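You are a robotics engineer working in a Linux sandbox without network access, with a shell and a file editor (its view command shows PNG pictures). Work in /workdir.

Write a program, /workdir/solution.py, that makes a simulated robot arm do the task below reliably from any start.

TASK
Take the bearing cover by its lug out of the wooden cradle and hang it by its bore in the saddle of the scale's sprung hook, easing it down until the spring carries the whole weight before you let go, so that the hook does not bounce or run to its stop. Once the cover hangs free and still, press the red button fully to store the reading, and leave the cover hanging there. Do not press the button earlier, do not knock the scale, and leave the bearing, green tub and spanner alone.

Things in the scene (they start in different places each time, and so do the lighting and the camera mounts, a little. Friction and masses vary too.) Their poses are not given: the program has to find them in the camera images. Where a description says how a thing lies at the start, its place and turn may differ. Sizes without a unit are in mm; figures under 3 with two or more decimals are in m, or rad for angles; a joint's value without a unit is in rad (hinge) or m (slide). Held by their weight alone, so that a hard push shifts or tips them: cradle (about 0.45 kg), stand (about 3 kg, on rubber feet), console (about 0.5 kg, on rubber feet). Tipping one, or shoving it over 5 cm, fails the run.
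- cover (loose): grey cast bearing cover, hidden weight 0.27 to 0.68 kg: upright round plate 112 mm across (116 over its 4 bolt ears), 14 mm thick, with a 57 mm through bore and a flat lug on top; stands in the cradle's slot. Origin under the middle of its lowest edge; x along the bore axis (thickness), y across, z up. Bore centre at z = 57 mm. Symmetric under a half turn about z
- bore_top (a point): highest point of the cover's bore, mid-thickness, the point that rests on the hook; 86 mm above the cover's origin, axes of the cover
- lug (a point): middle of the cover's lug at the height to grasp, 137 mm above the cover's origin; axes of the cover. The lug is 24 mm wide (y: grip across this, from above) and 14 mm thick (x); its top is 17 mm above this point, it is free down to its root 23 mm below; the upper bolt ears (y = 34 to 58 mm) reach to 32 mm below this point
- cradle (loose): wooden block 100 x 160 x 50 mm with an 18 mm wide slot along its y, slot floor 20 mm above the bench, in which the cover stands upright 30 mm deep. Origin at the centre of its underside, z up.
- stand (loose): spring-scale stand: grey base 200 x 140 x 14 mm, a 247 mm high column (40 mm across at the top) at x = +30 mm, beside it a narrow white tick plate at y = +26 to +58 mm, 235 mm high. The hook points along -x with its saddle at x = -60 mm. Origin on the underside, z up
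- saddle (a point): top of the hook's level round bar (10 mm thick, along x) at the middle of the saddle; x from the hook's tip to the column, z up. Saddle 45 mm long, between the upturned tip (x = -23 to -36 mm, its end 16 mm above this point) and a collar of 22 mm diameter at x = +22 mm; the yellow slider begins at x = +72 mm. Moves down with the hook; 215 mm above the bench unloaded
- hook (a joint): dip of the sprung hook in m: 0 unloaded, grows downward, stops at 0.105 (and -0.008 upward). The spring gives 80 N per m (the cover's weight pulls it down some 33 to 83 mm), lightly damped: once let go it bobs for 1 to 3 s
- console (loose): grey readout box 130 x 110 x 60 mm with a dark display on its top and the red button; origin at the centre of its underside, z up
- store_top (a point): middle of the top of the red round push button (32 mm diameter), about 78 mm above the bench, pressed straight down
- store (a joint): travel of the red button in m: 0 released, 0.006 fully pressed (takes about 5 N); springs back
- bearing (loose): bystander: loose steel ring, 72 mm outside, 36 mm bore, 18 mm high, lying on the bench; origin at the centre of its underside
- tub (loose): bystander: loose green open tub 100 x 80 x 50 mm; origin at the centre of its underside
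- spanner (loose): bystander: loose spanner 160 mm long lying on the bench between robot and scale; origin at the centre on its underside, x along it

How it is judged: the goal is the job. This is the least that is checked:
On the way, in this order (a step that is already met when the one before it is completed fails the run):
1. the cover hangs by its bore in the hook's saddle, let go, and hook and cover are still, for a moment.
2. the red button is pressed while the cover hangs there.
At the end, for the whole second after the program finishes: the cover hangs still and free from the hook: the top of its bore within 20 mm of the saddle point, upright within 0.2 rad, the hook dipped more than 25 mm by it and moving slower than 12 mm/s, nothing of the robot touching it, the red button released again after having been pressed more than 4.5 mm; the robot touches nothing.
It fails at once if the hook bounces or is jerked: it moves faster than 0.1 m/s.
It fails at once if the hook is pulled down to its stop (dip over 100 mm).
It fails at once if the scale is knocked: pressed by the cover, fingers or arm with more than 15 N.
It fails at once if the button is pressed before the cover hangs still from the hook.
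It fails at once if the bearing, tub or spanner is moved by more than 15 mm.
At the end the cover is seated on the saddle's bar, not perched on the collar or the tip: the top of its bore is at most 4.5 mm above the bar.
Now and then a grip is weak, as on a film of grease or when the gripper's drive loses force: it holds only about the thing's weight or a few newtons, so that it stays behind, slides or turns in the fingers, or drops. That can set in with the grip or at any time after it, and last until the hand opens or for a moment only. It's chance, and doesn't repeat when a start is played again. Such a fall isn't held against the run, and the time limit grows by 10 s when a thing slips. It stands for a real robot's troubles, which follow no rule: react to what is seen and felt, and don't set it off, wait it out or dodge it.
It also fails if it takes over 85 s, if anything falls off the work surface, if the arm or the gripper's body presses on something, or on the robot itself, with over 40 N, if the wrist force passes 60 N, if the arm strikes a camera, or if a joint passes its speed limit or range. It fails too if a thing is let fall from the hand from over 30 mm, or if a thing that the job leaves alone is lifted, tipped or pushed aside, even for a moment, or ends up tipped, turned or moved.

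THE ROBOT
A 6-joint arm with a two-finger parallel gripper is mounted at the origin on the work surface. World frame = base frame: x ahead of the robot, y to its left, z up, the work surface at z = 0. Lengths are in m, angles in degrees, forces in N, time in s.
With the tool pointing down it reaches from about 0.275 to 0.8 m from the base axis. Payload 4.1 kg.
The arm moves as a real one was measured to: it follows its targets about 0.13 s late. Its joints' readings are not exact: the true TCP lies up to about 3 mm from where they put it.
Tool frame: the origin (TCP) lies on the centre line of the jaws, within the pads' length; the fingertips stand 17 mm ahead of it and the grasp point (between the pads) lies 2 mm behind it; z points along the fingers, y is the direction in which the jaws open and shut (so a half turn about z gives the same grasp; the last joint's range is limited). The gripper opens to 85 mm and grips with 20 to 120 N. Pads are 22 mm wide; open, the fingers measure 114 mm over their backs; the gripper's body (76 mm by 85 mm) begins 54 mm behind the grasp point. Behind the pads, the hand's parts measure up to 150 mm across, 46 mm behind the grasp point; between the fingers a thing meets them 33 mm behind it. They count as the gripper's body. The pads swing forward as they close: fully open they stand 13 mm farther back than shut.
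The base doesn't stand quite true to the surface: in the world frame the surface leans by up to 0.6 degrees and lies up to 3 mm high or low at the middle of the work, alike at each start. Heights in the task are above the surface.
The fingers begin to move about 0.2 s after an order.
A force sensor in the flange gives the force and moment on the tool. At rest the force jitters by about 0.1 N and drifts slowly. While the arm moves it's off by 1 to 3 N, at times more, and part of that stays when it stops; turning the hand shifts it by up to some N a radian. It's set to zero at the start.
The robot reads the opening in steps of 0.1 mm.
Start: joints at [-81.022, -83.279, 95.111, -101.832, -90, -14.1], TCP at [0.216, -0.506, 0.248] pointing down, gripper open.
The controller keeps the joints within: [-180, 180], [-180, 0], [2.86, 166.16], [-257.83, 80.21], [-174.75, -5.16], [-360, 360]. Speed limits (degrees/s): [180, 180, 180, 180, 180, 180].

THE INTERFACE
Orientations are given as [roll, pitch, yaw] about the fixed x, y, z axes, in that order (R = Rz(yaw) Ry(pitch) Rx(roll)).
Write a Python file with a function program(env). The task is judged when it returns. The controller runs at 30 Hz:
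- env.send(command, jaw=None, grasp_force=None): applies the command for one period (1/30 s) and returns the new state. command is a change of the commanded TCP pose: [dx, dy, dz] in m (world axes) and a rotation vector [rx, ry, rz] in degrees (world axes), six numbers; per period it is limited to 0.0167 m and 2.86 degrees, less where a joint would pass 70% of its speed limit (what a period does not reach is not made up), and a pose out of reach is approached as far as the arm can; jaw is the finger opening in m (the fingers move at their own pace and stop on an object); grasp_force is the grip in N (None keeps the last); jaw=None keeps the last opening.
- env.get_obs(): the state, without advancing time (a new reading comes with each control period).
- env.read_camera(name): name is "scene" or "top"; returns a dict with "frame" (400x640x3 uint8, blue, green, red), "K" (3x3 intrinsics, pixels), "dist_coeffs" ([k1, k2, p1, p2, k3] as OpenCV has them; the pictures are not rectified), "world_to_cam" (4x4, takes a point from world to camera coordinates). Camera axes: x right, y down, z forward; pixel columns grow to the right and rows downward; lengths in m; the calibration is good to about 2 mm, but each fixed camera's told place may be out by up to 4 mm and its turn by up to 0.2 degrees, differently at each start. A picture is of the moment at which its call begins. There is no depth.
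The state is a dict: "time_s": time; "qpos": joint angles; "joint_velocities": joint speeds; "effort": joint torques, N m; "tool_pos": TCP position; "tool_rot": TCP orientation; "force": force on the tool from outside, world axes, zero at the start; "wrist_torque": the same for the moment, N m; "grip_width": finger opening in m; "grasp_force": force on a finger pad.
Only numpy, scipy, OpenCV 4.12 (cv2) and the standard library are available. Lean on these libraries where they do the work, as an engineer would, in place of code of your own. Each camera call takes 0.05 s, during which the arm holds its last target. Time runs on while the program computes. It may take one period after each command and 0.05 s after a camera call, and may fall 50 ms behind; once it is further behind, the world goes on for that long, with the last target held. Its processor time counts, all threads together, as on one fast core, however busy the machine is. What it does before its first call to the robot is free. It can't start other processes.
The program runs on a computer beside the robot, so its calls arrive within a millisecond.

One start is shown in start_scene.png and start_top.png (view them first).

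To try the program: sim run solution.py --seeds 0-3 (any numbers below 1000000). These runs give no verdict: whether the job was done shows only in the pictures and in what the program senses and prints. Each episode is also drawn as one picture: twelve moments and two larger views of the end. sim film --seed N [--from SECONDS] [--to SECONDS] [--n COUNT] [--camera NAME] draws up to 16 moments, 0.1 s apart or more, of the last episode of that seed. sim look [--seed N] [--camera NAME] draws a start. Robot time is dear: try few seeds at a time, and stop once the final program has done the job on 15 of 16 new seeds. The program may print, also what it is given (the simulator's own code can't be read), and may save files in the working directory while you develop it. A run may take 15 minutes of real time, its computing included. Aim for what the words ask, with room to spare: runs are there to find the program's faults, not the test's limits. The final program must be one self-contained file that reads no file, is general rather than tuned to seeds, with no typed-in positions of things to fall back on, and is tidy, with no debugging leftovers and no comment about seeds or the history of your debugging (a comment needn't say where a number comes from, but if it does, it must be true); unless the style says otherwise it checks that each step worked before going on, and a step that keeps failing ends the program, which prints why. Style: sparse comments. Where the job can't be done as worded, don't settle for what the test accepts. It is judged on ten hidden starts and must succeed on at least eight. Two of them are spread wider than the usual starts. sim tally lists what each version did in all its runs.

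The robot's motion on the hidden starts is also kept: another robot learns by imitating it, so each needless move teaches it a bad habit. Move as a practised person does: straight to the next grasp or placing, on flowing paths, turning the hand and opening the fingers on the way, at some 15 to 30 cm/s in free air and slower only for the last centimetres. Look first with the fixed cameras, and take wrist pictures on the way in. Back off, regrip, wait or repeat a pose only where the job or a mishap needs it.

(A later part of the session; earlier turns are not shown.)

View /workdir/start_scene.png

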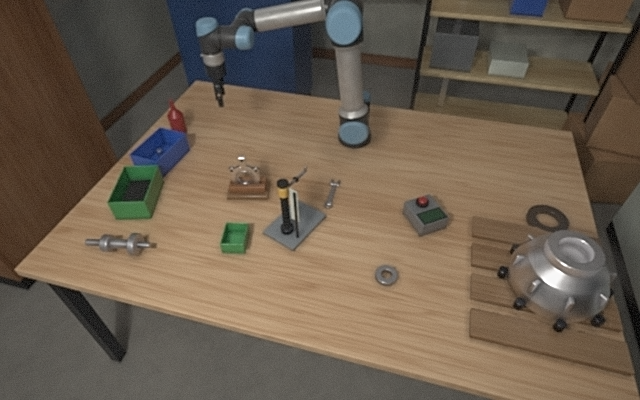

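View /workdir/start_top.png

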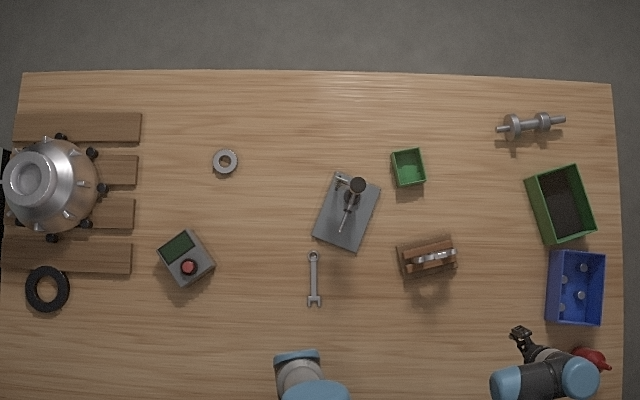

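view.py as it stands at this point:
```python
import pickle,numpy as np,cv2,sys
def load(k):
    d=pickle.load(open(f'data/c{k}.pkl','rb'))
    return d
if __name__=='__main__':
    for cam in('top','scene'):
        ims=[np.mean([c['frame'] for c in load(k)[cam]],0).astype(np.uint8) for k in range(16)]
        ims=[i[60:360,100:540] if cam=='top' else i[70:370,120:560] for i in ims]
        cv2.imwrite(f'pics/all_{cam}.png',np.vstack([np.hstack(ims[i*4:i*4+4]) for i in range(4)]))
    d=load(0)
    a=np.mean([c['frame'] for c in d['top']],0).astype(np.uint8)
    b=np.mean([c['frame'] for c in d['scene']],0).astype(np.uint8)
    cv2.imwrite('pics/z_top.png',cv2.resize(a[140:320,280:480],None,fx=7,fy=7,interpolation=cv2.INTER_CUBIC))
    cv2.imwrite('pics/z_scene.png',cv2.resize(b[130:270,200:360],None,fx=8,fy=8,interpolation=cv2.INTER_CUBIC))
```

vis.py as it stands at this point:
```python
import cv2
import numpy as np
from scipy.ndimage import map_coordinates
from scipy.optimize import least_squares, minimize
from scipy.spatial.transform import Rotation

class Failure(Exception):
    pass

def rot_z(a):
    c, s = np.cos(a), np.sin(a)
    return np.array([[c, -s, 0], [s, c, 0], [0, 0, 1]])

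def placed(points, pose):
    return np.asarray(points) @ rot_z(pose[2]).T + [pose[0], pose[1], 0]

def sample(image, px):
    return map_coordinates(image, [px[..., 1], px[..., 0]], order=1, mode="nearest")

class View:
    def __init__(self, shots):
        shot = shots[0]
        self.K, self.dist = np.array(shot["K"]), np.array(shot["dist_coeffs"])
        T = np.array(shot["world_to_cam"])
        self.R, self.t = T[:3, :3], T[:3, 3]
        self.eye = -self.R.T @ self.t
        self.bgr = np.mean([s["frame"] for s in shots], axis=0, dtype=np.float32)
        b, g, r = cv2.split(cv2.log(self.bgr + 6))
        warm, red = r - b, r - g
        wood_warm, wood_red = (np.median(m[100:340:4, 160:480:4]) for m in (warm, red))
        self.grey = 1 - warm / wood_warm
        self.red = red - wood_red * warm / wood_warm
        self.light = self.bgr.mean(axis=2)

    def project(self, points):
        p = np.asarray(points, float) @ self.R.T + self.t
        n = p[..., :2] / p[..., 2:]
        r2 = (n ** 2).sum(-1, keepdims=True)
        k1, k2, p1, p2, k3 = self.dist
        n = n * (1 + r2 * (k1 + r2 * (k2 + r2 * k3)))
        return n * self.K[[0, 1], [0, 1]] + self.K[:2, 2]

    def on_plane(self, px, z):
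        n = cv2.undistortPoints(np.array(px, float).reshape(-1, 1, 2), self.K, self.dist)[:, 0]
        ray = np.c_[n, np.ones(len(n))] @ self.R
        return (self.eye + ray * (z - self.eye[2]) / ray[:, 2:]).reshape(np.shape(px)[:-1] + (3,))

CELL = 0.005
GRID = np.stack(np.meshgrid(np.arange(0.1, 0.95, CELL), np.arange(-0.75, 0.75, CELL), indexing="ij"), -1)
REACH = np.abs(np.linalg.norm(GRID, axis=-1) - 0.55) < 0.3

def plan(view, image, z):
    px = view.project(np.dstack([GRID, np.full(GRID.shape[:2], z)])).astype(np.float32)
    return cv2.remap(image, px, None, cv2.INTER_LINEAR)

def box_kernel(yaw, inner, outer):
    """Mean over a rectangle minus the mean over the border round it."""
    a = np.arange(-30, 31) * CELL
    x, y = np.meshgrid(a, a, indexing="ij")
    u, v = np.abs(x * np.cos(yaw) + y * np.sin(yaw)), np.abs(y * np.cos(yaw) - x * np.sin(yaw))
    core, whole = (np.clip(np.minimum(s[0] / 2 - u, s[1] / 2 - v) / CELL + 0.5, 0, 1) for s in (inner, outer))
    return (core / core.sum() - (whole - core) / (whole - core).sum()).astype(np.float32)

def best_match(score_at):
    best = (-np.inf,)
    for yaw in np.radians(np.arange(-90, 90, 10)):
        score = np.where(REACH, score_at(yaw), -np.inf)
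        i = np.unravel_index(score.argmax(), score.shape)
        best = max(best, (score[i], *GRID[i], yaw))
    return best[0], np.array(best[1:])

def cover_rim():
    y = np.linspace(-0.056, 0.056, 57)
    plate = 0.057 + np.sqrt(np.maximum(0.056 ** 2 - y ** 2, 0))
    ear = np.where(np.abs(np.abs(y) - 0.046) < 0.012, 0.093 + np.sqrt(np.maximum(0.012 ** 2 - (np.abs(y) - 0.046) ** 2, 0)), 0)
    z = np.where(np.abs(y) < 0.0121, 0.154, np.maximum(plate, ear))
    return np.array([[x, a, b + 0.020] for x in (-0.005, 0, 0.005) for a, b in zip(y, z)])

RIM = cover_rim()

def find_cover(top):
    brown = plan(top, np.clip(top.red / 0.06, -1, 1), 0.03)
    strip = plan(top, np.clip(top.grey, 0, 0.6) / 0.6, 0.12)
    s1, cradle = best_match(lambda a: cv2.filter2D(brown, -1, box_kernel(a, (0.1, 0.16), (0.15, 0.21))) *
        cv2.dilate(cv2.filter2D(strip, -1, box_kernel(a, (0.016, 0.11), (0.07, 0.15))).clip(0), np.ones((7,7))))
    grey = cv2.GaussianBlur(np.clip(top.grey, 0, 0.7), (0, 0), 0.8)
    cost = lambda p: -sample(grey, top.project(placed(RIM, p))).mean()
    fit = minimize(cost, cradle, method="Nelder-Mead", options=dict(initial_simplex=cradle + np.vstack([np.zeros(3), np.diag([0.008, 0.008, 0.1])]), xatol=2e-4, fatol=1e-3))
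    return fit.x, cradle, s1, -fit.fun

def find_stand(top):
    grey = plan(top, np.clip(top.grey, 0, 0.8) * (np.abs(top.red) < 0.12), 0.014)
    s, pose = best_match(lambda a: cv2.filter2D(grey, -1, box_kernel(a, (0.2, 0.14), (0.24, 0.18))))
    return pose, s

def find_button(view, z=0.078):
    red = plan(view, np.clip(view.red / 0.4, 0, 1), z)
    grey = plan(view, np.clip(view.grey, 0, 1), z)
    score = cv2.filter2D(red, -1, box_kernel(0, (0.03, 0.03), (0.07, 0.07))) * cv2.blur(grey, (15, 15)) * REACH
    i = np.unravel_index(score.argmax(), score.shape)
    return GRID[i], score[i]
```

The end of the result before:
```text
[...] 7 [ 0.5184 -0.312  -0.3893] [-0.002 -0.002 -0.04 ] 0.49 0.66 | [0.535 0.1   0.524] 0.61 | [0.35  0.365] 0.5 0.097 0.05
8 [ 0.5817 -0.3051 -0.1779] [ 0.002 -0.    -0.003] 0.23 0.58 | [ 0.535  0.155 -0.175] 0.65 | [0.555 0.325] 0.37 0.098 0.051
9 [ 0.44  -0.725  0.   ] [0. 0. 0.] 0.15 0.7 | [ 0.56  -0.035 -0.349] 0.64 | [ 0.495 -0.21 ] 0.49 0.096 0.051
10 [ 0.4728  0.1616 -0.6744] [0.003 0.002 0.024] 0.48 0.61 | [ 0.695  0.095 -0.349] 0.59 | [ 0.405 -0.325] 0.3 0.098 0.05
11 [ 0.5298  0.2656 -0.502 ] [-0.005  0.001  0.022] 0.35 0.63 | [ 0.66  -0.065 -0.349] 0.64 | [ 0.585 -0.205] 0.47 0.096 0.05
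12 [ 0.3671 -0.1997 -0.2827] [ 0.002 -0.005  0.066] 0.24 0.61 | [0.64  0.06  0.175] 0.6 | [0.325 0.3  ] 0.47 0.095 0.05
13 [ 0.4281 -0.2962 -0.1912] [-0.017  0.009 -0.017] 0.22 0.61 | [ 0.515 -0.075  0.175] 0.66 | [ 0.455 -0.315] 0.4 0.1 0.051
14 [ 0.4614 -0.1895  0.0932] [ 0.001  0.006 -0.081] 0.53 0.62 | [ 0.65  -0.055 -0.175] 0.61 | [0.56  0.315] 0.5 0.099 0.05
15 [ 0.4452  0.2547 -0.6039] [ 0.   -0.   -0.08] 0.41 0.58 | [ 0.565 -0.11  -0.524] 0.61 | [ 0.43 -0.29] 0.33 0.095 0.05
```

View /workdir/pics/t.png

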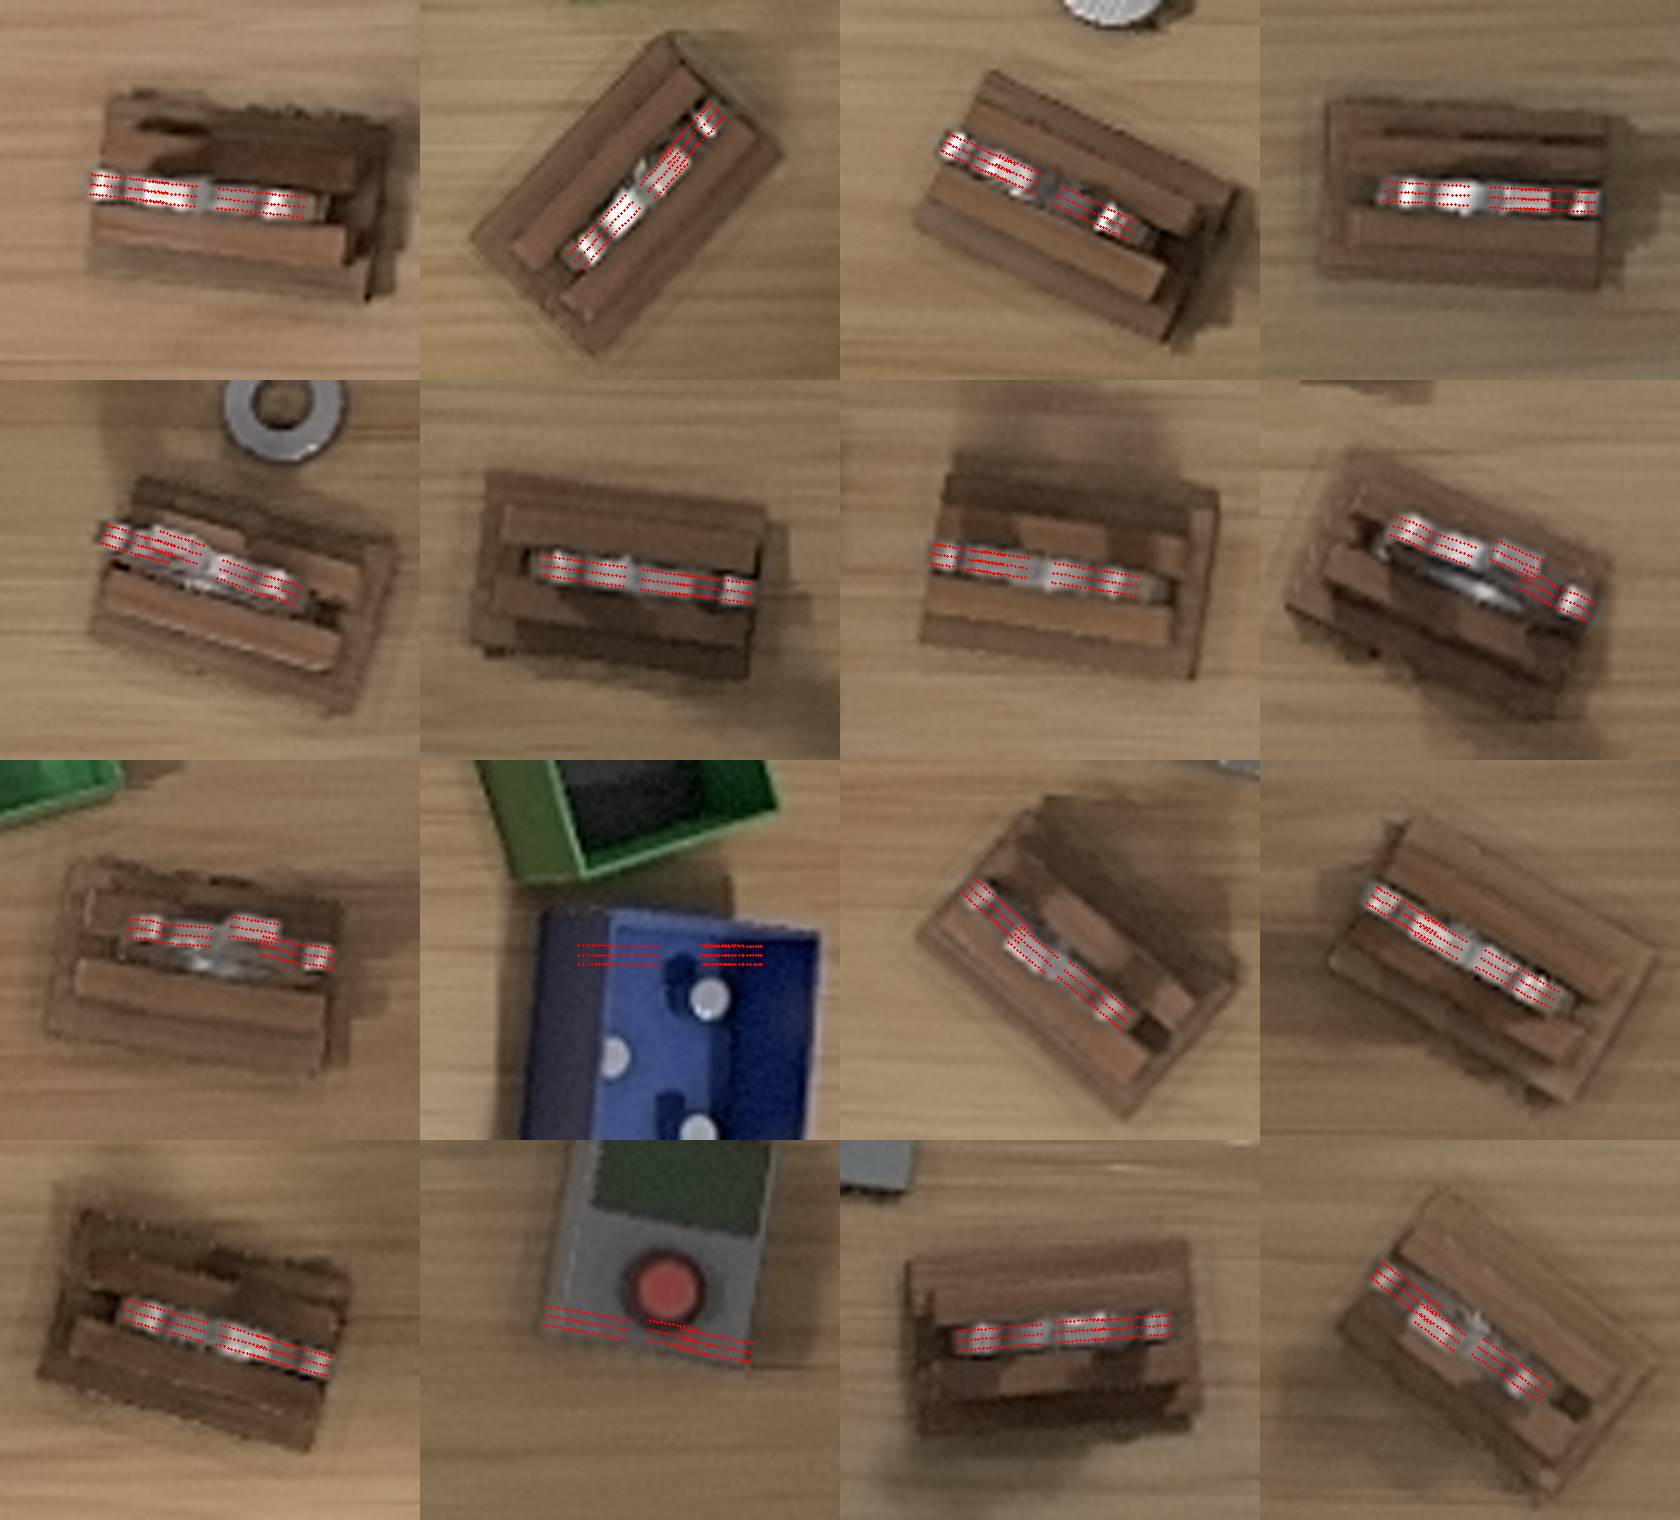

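```bash
cd /workdir; cat >> vis.py <<'E'

def find_cover(top):
    wooden = (top.grey < 0.35) & (top.red < 0.2) & (top.red > -0.05)
    brown = plan(top, wooden * (np.clip(top.red / 0.06, 0, 1) + np.clip(1 - top.light / cv2.medianBlur(top.light.astype(np.uint8), 101), 0, 0.3) / 0.3).astype(np.float32), 0.03)
    strip = plan(top, np.clip(top.grey, 0, 0.6) / 0.6, 0.12)
    s1, cradle = best_match(lambda a: cv2.filter2D(brown, -1, box_kernel(a, (0.1, 0.16), (0.15, 0.21))).clip(0) *
        cv2.dilate(cv2.filter2D(strip, -1, box_kernel(a, (0.016, 0.11), (0.07, 0.15))).clip(0), np.ones((7,7))))
    grey = cv2.GaussianBlur(np.clip(top.grey, 0, 0.7), (0, 0), 0.8)
    cost = lambda p: -sample(grey, top.project(placed(RIM, p))).mean()
    fit = minimize(cost, cradle, method="Nelder-Mead", options=dict(initial_simplex=cradle + np.vstack([np.zeros(3), np.diag([0.008, 0.008, 0.1])]), xatol=2e-4, fatol=1e-3))
    return fit.x, cradle, s1, -fit.fun

def outline(corners, n):
    """Points along a closed polygon, and its direction at each."""
    a = np.array(corners, float)
    d = np.roll(a, -1, 0) - a
    s = (np.arange(n) + 1) / (n + 1)
    return (a[:, None] + s[:, None] * d[:, None]).reshape(-1, 3), np.repeat(d, n, 0)

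def circle(centre, radius, n=32):
    a = np.arange(n) * 2 * np.pi / n
    return centre + radius * np.c_[np.cos(a), np.sin(a), 0 * a], np.c_[-np.sin(a), np.cos(a), 0 * a]

def edge_search(view, channels, points, tangents, span):
    px = view.project(points)
    t = view.project(points + 1e-3 * tangents) - px
    t /= np.linalg.norm(t, axis=1, keepdims=True)
    normal = t[:, ::-1] * [1, -1]
    s = np.arange(-span - 0.5, span + 0.51, 0.25)
    at = px[:, None, None] + s[:, None, None] * normal[:, None, None] + np.arange(-1, 2)[:, None] * t[:, None, None]
    prof = np.array([sample(c, at).mean(-1) for c in channels])
    g = ((prof[..., 4:] - prof[..., :-4]) ** 2).sum(0)
    w = np.clip(g - 0.5 * g.max(1, keepdims=True), 0, None) * (np.abs(s[2:-2] - s[2:-2][g.argmax(1), None]) <= 1)
    off = (w * s[2:-2]).sum(1) / (w.sum(1) + 1e-12)
    return px + off[:, None] * normal, normal

def fit_edges(view, channels, model, params, spans):
    for span in spans:
        seen, normal = edge_search(view, channels, *model(params), span)
        fit = least_squares(lambda p: ((view.project(model(p)[0]) - seen) * normal).sum(1), params, loss="cauchy", f_scale=0.4, x_scale=0.002, max_nfev=8)
        params = fit.x
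    return params, np.mean(np.abs(fit.fun) < 0.6)

BASE = outline([[-.1,-.07,.014],[.1,-.07,.014],[.1,.07,.014],[-.1,.07,.014]], 24)
def base_model(p):
    return placed(BASE[0], p), BASE[1] @ rot_z(p[2]).T
E
cat > t2.py <<'E'
from view import *
from vis import *
import time
np.set_printoptions(suppress=True,linewidth=200)
T=[]
for k in range(16):
    d=load(k); top=View(d['top'][:2]); sc=View(d['scene'][:3]); 
    c,cr,s1,s2=find_cover(top)
    st,s=find_stand(top); b,sb=find_button(top)
    r=[]
    for v in (top,sc):
        ch=[cv2.GaussianBlur(np.log(v.light+6),(0,0),.5),v.grey*.6]
        p,q=fit_edges(v,[v.grey],base_model,st,[5]); p2,q2=fit_edges(v,ch,base_model,p,[2,1.5])
        cap0=placed([[.05,0,.247]],p2)[0]
        cp,q3=fit_edges(v,ch,lambda u:circle([*u,.247],.02),cap0[:2],[3,2,1.5])
        bp,q4=fit_edges(v,[v.red,ch[0]*.3],lambda u:circle([*u,.078],.016),b,[3,2])
        r.append((p2,cp,bp))
        if v is top: print(k,c.round(3),round(s1,2),p2.round(4),((p2-p)*1e3).round(1),q2.round(2),'cap',(rot_z(-p2[2])@np.r_[cp-p2[:2],0]*1e3)[:2].round(1),((cp-cap0[:2])*1e3).round(1),q3.round(2),end=' ')
    print('| scene-top base',((r[1][0]-r[0][0])*1e3).round(1),'cap',((r[1][1]-r[0][1])*1e3).round(1),'btn',((r[1][2]-r[0][2])*1e3).round(1))
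E
python3 t2.py
```

```text
0 [ 0.437  0.281 -0.103] 0.56 [ 0.6193  0.0969 -0.0475] [ 0.5  0.8 -0.5] 0.75 cap [43.3  0.6] [-6.6  0.9] 0.72 | scene-top base [-8.9  0.8  0.6] cap [-3.6  0.2] btn [-11.4  -0.8]
1 [ 0.534 -0.229  0.784] 0.86 [ 0.5025  0.0015 -0.245 ] [0.9 0.5 0.2] 0.61 cap [44.2 -1.9] [-6.1 -0.4] 0.62 | scene-top base [10.1 -5.8 14.2] cap [15.6 -2.3] btn [ 4.2 -6.3]
2 [ 0.559  0.285 -0.416] 0.8 [0.6134 0.038  0.6147] [1.2 0.5 5.6] 0.82 cap [43.8  1. ] [-5.6 -2.8] 0.81 | scene-top base [ -0.9   7.4 -18.1] cap [5.9 5.3] btn [-1.9  4.2]
3 [ 0.383 -0.303 -0.077] 0.84 [ 0.6296 -0.0255 -0.5595] [ 0.2  1.1 -4. ] 0.52 cap [42.9 -0.1] [-6.1  3.7] 0.84 | scene-top base [ 1.5 -1.2  7.4] cap [ 8.6 -0.6] btn [ 1.2 -9.2]
4 [ 0.625  0.264 -0.293] 0.68 [ 0.6768 -0.0345  0.1212] [-0.1  0.9 -1.6] 0.54 cap [44.2  0.5] [-5.8 -0.2] 0.94 | scene-top base [ 2.7  0.1 15.5] cap [3.5 3.3] btn [-1.1 -2.7]
5 [ 0.388 -0.239 -0.114] 0.83 [0.6794 0.0594 0.0652] [ -0.2   1.6 -17.5] 0.54 cap [45.6  0.2] [-4.4 -0.1] 0.91 | scene-top base [7.  2.8 9.1] cap [10.  5.] btn [ 5.6 -5.9]
6 [ 0.499  0.353 -0.135] 0.66 [ 0.5643  0.0982 -0.1991] [ 0.3  0.6 -4.3] 0.65 cap [45.4 -0.3] [-4.6  0.6] 0.66 | scene-top base [ 7.3 -0.4 -1.1] cap [2.9 6. ] btn [8.4 1.9]
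7 [ 0.518 -0.312 -0.389] 0.72 [0.5336 0.1017 0.5149] [ 0.8  0.7 14.1] 0.68 cap [42.8 -0.4] [-6.1 -3.9] 0.69 | scene-top base [  0.8   5.7 -19.5] cap [8.  5.6] btn [0.7 1.7]
8 [ 0.582 -0.305 -0.177] 0.41 [ 0.5348  0.1571 -0.1906] [0.1 0.5 0.8] 0.79 cap [43.9 -0.6] [-6.1  0.6] 0.59 | scene-top base [-1.9  4.2 -4. ] cap [3.4 3.8] btn [-5.7 -2.1]
9 [0.47  0.345 0.58 ] 0.51 [ 0.562  -0.0369 -0.2978] [ 2.4 -0.9 -3.3] 0.83 cap [43.1  1.6] [-6.1  3.5] 0.69 | scene-top base [ 6.4  1.5 -3.1] cap [12.6  5. ] btn [-1.4  4.4]
10 [ 0.473  0.162 -0.675] 0.8 [ 0.6946  0.0992 -0.2588] [ 1.1  0.8 -8.1] 0.6 cap [44.  -1.3] [-6.2  0.3] 0.97 | scene-top base [5.5 3.7 5.6] cap [10.7  7. ] btn [5.9 3.9]
11 [ 0.53   0.266 -0.502] 0.6 [ 0.6627 -0.0656 -0.3311] [ 0.7 -0.2  1.8] 0.76 cap [42.4  1.1] [-6.8  3.5] 0.97 | scene-top base [ 6.2  0.  -2.8] cap [12.4  2.5] btn [8.6 5.2]
12 [ 0.367 -0.2   -0.283] 0.58 [0.6384 0.0593 0.1797] [-0.2 -0.3  5.6] 0.68 cap [44.6 -1. ] [-5.1 -1.9] 0.88 | scene-top base [ 5.2 -1.5 -1.3] cap [7.1 0.5] btn [12.   0.2]
13 [0.389 0.386 0.619] 0.44 [ 0.5157 -0.0755  0.1703] [ 0.7  0.4 -0.1] 0.75 cap [43.4  1.5] [-6.7  0.4] 0.72 | scene-top base [-0.4  1.  -4.1] cap [4.5 2.6] btn [-5.  -1.7]
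14 [ 0.461 -0.189  0.093] 0.86 [ 0.649  -0.0547 -0.1158] [ 1.2  0.5 -4.6] 0.56 cap [43.9  0.3] [-6.  1.] 1.0 | scene-top base [ 7.  -0.1 -3. ] cap [8.2 3.8] btn [ 8.  -1.6]
15 [ 0.445  0.255 -0.604] 0.56 [ 0.5688 -0.1103 -0.5644] [1.3 0.1 3. ] 0.58 cap [43.1 -0.3] [-6.   3.5] 0.94 | scene-top base [ 4.7  1.1 -0.1] cap [11.1  2.8] btn [7.4 6.2]
```

```bash
cd /workdir; mkdir -p logs; cat > ex_body.py <<'E'

import pickle, os
DT=1/30
class Arm:
    def __init__(s, env):
        s.env=env; s.obs=env.get_obs(); s.pos=np.array(s.obs['tool_pos']); s.yaw=np.radians(s.obs['tool_rot'][2]); s.log=[]; s.tag=''; s.pics=[]; s.jaw=None; s.gf=None
    def step(s,pos=None,yaw=None):
        pos=s.pos if pos is None else np.array(pos); yaw=s.yaw if yaw is None else yaw
        s.obs=s.env.send([*(pos-s.pos),0,0,np.degrees(yaw-s.yaw)],jaw=s.jaw,grasp_force=s.gf)
        s.pos,s.yaw=pos,yaw; s.log.append(dict(s.obs,cmd=pos,tag=s.tag,jaw=s.jaw))
    def wait(s,T):
        for _ in range(round(T*30)): s.step()
    def move(s,p,yaw=None,v=.2,T=None):
        p0,y0=s.pos,s.yaw; yaw=y0 if yaw is None else yaw; p=np.array(p)
        n=round(30*(T or max(.4,1.5*np.linalg.norm(p-p0)/v)))
        for i in range(1,n+1):
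            u=i/n; u=u*u*(3-2*u); s.step(p0+u*(p-p0),y0+u*(yaw-y0))
    def snap(s,name):
        s.pics.append((name,s.obs,{c:[s.env.read_camera(c) for _ in range(2)] for c in('top','scene')}))
def program(env):
    a=Arm(env); a.snap('start'); top=View(a.pics[0][2]['top'])
    try:
        c=find_cover(top)[0]; st,_=find_stand(top); b,_=find_button(top)
        ch=[cv2.GaussianBlur(np.log(top.light+6),(0,0),.5),top.grey*.6]
        st,_=fit_edges(top,[top.grey],base_model,st,[5]); st,_=fit_edges(top,ch,base_model,st,[2,1.5])
        sad=placed([[-.045,0,.215]],st)[0]; ax=rot_z(st[2])[:,0]; print(c,st,sad,b)
        a.tag='go'; a.jaw=.05; a.gf=60
        a.move([c[0],c[1],.30],c[2],v=.3); a.move([c[0],c[1],.158]); a.tag='pre'; a.wait(.8); a.snap('pre')
        a.tag='close'; a.jaw=0.0; a.wait(1.5); a.snap('grip')
        a.tag='lift'; a.move(a.pos+[0,0,.006],T=.6); a.wait(1.2)
        a.tag='lift2'; a.move(a.pos+[0,0,.05],T=.8); a.wait(1.)
        z=.215+.158-.106+.018
        a.tag='carry'; a.move([*a.pos[:2],z]); p=sad-.08*ax; a.move([*p[:2],z],st[2]); a.wait(.8); a.snap('prehook')
        a.tag='in'; a.move([*sad[:2],z],v=.1); a.wait(.8); a.snap('in')
        F=lambda tag:np.mean([l['force'][2] for l in a.log if l['tag']==tag][-15:])
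        W=F('pre')-F('lift'); print('W',W)
        a.tag='lower'; a.move(a.pos-[0,0,.018+W/80],v=.03); a.wait(1.2); a.snap('low')
        print('felt',F('lower')-F('in'))
        a.tag='loosen'; w=a.obs['grip_width']; a.gf=20; a.wait(.5)
        for i in range(60): a.jaw=w-.002+i*.0001; a.step()
        a.tag='open'; a.jaw=.05; a.wait(1.); a.snap('open')
        a.tag='up'; a.move(a.pos+[0,0,.08]); a.wait(.5); a.snap('up')
        a.jaw=0; a.move([*b,a.pos[2]]); a.move([*b,.11]); a.wait(.5); a.snap('btn'); a.tag='press'; f0=a.obs['force'][2]
        while a.obs['force'][2]-f0<9 and a.pos[2]>.08: a.step(a.pos-[0,0,.0004])
        a.tag='off'; a.move(a.pos+[0,0,.05]); a.wait(.3)
    finally:
        pickle.dump((a.log,a.pics),open(f'logs/e{len(os.listdir("logs"))}.pkl','wb'))
E
cat vis.py ex_body.py > ex.py; sim run ex.py --seeds 0-1
cat > plot.py <<'E'
import pickle,sys,numpy as np,cv2
def plot(series,t,marks,name,W=1800,H=220):
    ims=[]
    for title,Y in series:
        Y=np.array(Y,float).reshape(len(t),-1); im=np.full((H,W,3),255,np.uint8)
        lo,hi=np.nanmin(Y),np.nanmax(Y)+1e-9
        X=60+(t-t[0])/(t[-1]-t[0])*(W-70)
        st=10**np.floor(np.log10((hi-lo)/2.5)); st*= 2 if (hi-lo)/st>12 else 1
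        for v in np.arange(np.ceil(lo/st)*st,hi,st):
            y=int(H-10-(v-lo)/(hi-lo)*(H-25)); cv2.line(im,(60,y),(W,y),(225,)*3); cv2.putText(im,f'{v:.4g}',(2,y+4),0,.4,(0,0,0))
        for tt,m in marks:
            x=int(60+(tt-t[0])/(t[-1]-t[0])*(W-70)); cv2.line(im,(x,0),(x,H),(180,)*3); cv2.putText(im,f'{m} {tt:.1f}',(x+2,H-2),0,.38,(90,)*3)
        for y,c in zip(Y.T,[(0,0,255),(0,160,0),(255,0,0),(0,160,200),(200,0,200),(0,0,0)]):
            cv2.polylines(im,[np.c_[X,H-10-(y-lo)/(hi-lo)*(H-25)].astype(np.int32)],False,c,1,cv2.LINE_AA)
        cv2.putText(im,title,(70,12),0,.5,(0,0,0)); ims.append(im)
    cv2.imwrite(name,np.vstack(ims))
if __name__=='__main__':
    log=pickle.load(open(sys.argv[1],'rb'))[0]
    if len(sys.argv)>3: log=[l for l in log if float(sys.argv[3])<=l['time_s']<=float(sys.argv[4])]
    g=lambda k:np.array([l[k] for l in log]); t=g('time_s')
    marks=[(l['time_s'],l['tag']) for p,l in zip(log,log[1:]) if p['tag']!=l['tag']]
    plot([('Fz',g('force')[:,2].clip(-12,12)),('Fxy',g('force')[:,:2].clip(-12,12)),('M',g('wrist_torque').clip(-1,1)),('z',np.c_[g('tool_pos')[:,2],g('cmd')[:,2]]),('w',g('grip_width').clip(.015,.032)),('gf',g('grasp_force')),('qd',g('joint_velocities'))],t,marks,sys.argv[2])
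E
python3 plot.py logs/e0.pkl pics/p0.png; python3 plot.py logs/e1.pkl pics/p1.png
```

```text
seed 0: ran (35.14 s, 0.11 s of it while the program computed)
  peaks (forces smoothed over 0.04 s; joint_speed as a share of its limit): {'wrist_N': 16.22, 'joint_speed': 0.28}
  printed:
    [ 0.43731967  0.28072132 -0.10302279] [ 0.61931703  0.09715998 -0.04819898] [0.57436929 0.09932809 0.215     ] [ 0.555 -0.3  ]
    W 3.3958532490428506
    felt 4.166623904494028
seed 1: ran (33.42 s, 0.12 s of it while the program computed)
  peaks (forces smoothed over 0.04 s; joint_speed as a share of its limit): {'wrist_N': 19.97, 'joint_speed': 0.29}
  printed:
    [ 0.53363631 -0.22886027  0.78406795] [ 0.50230624  0.00131251 -0.24846923] [0.45868819 0.01237893 0.215     ] [0.36  0.325]
    W 2.8999574219863495
    felt 2.0033229406564277
seed 0 drawn, picture: /workdir/pics/film_18_0.png
seed 1 drawn, picture: /workdir/pics/film_18_1.png
2 run
```

View /workdir/pics/film_18_0.png

View /workdir/pics/p0.png

View /workdir/pics/p1.png

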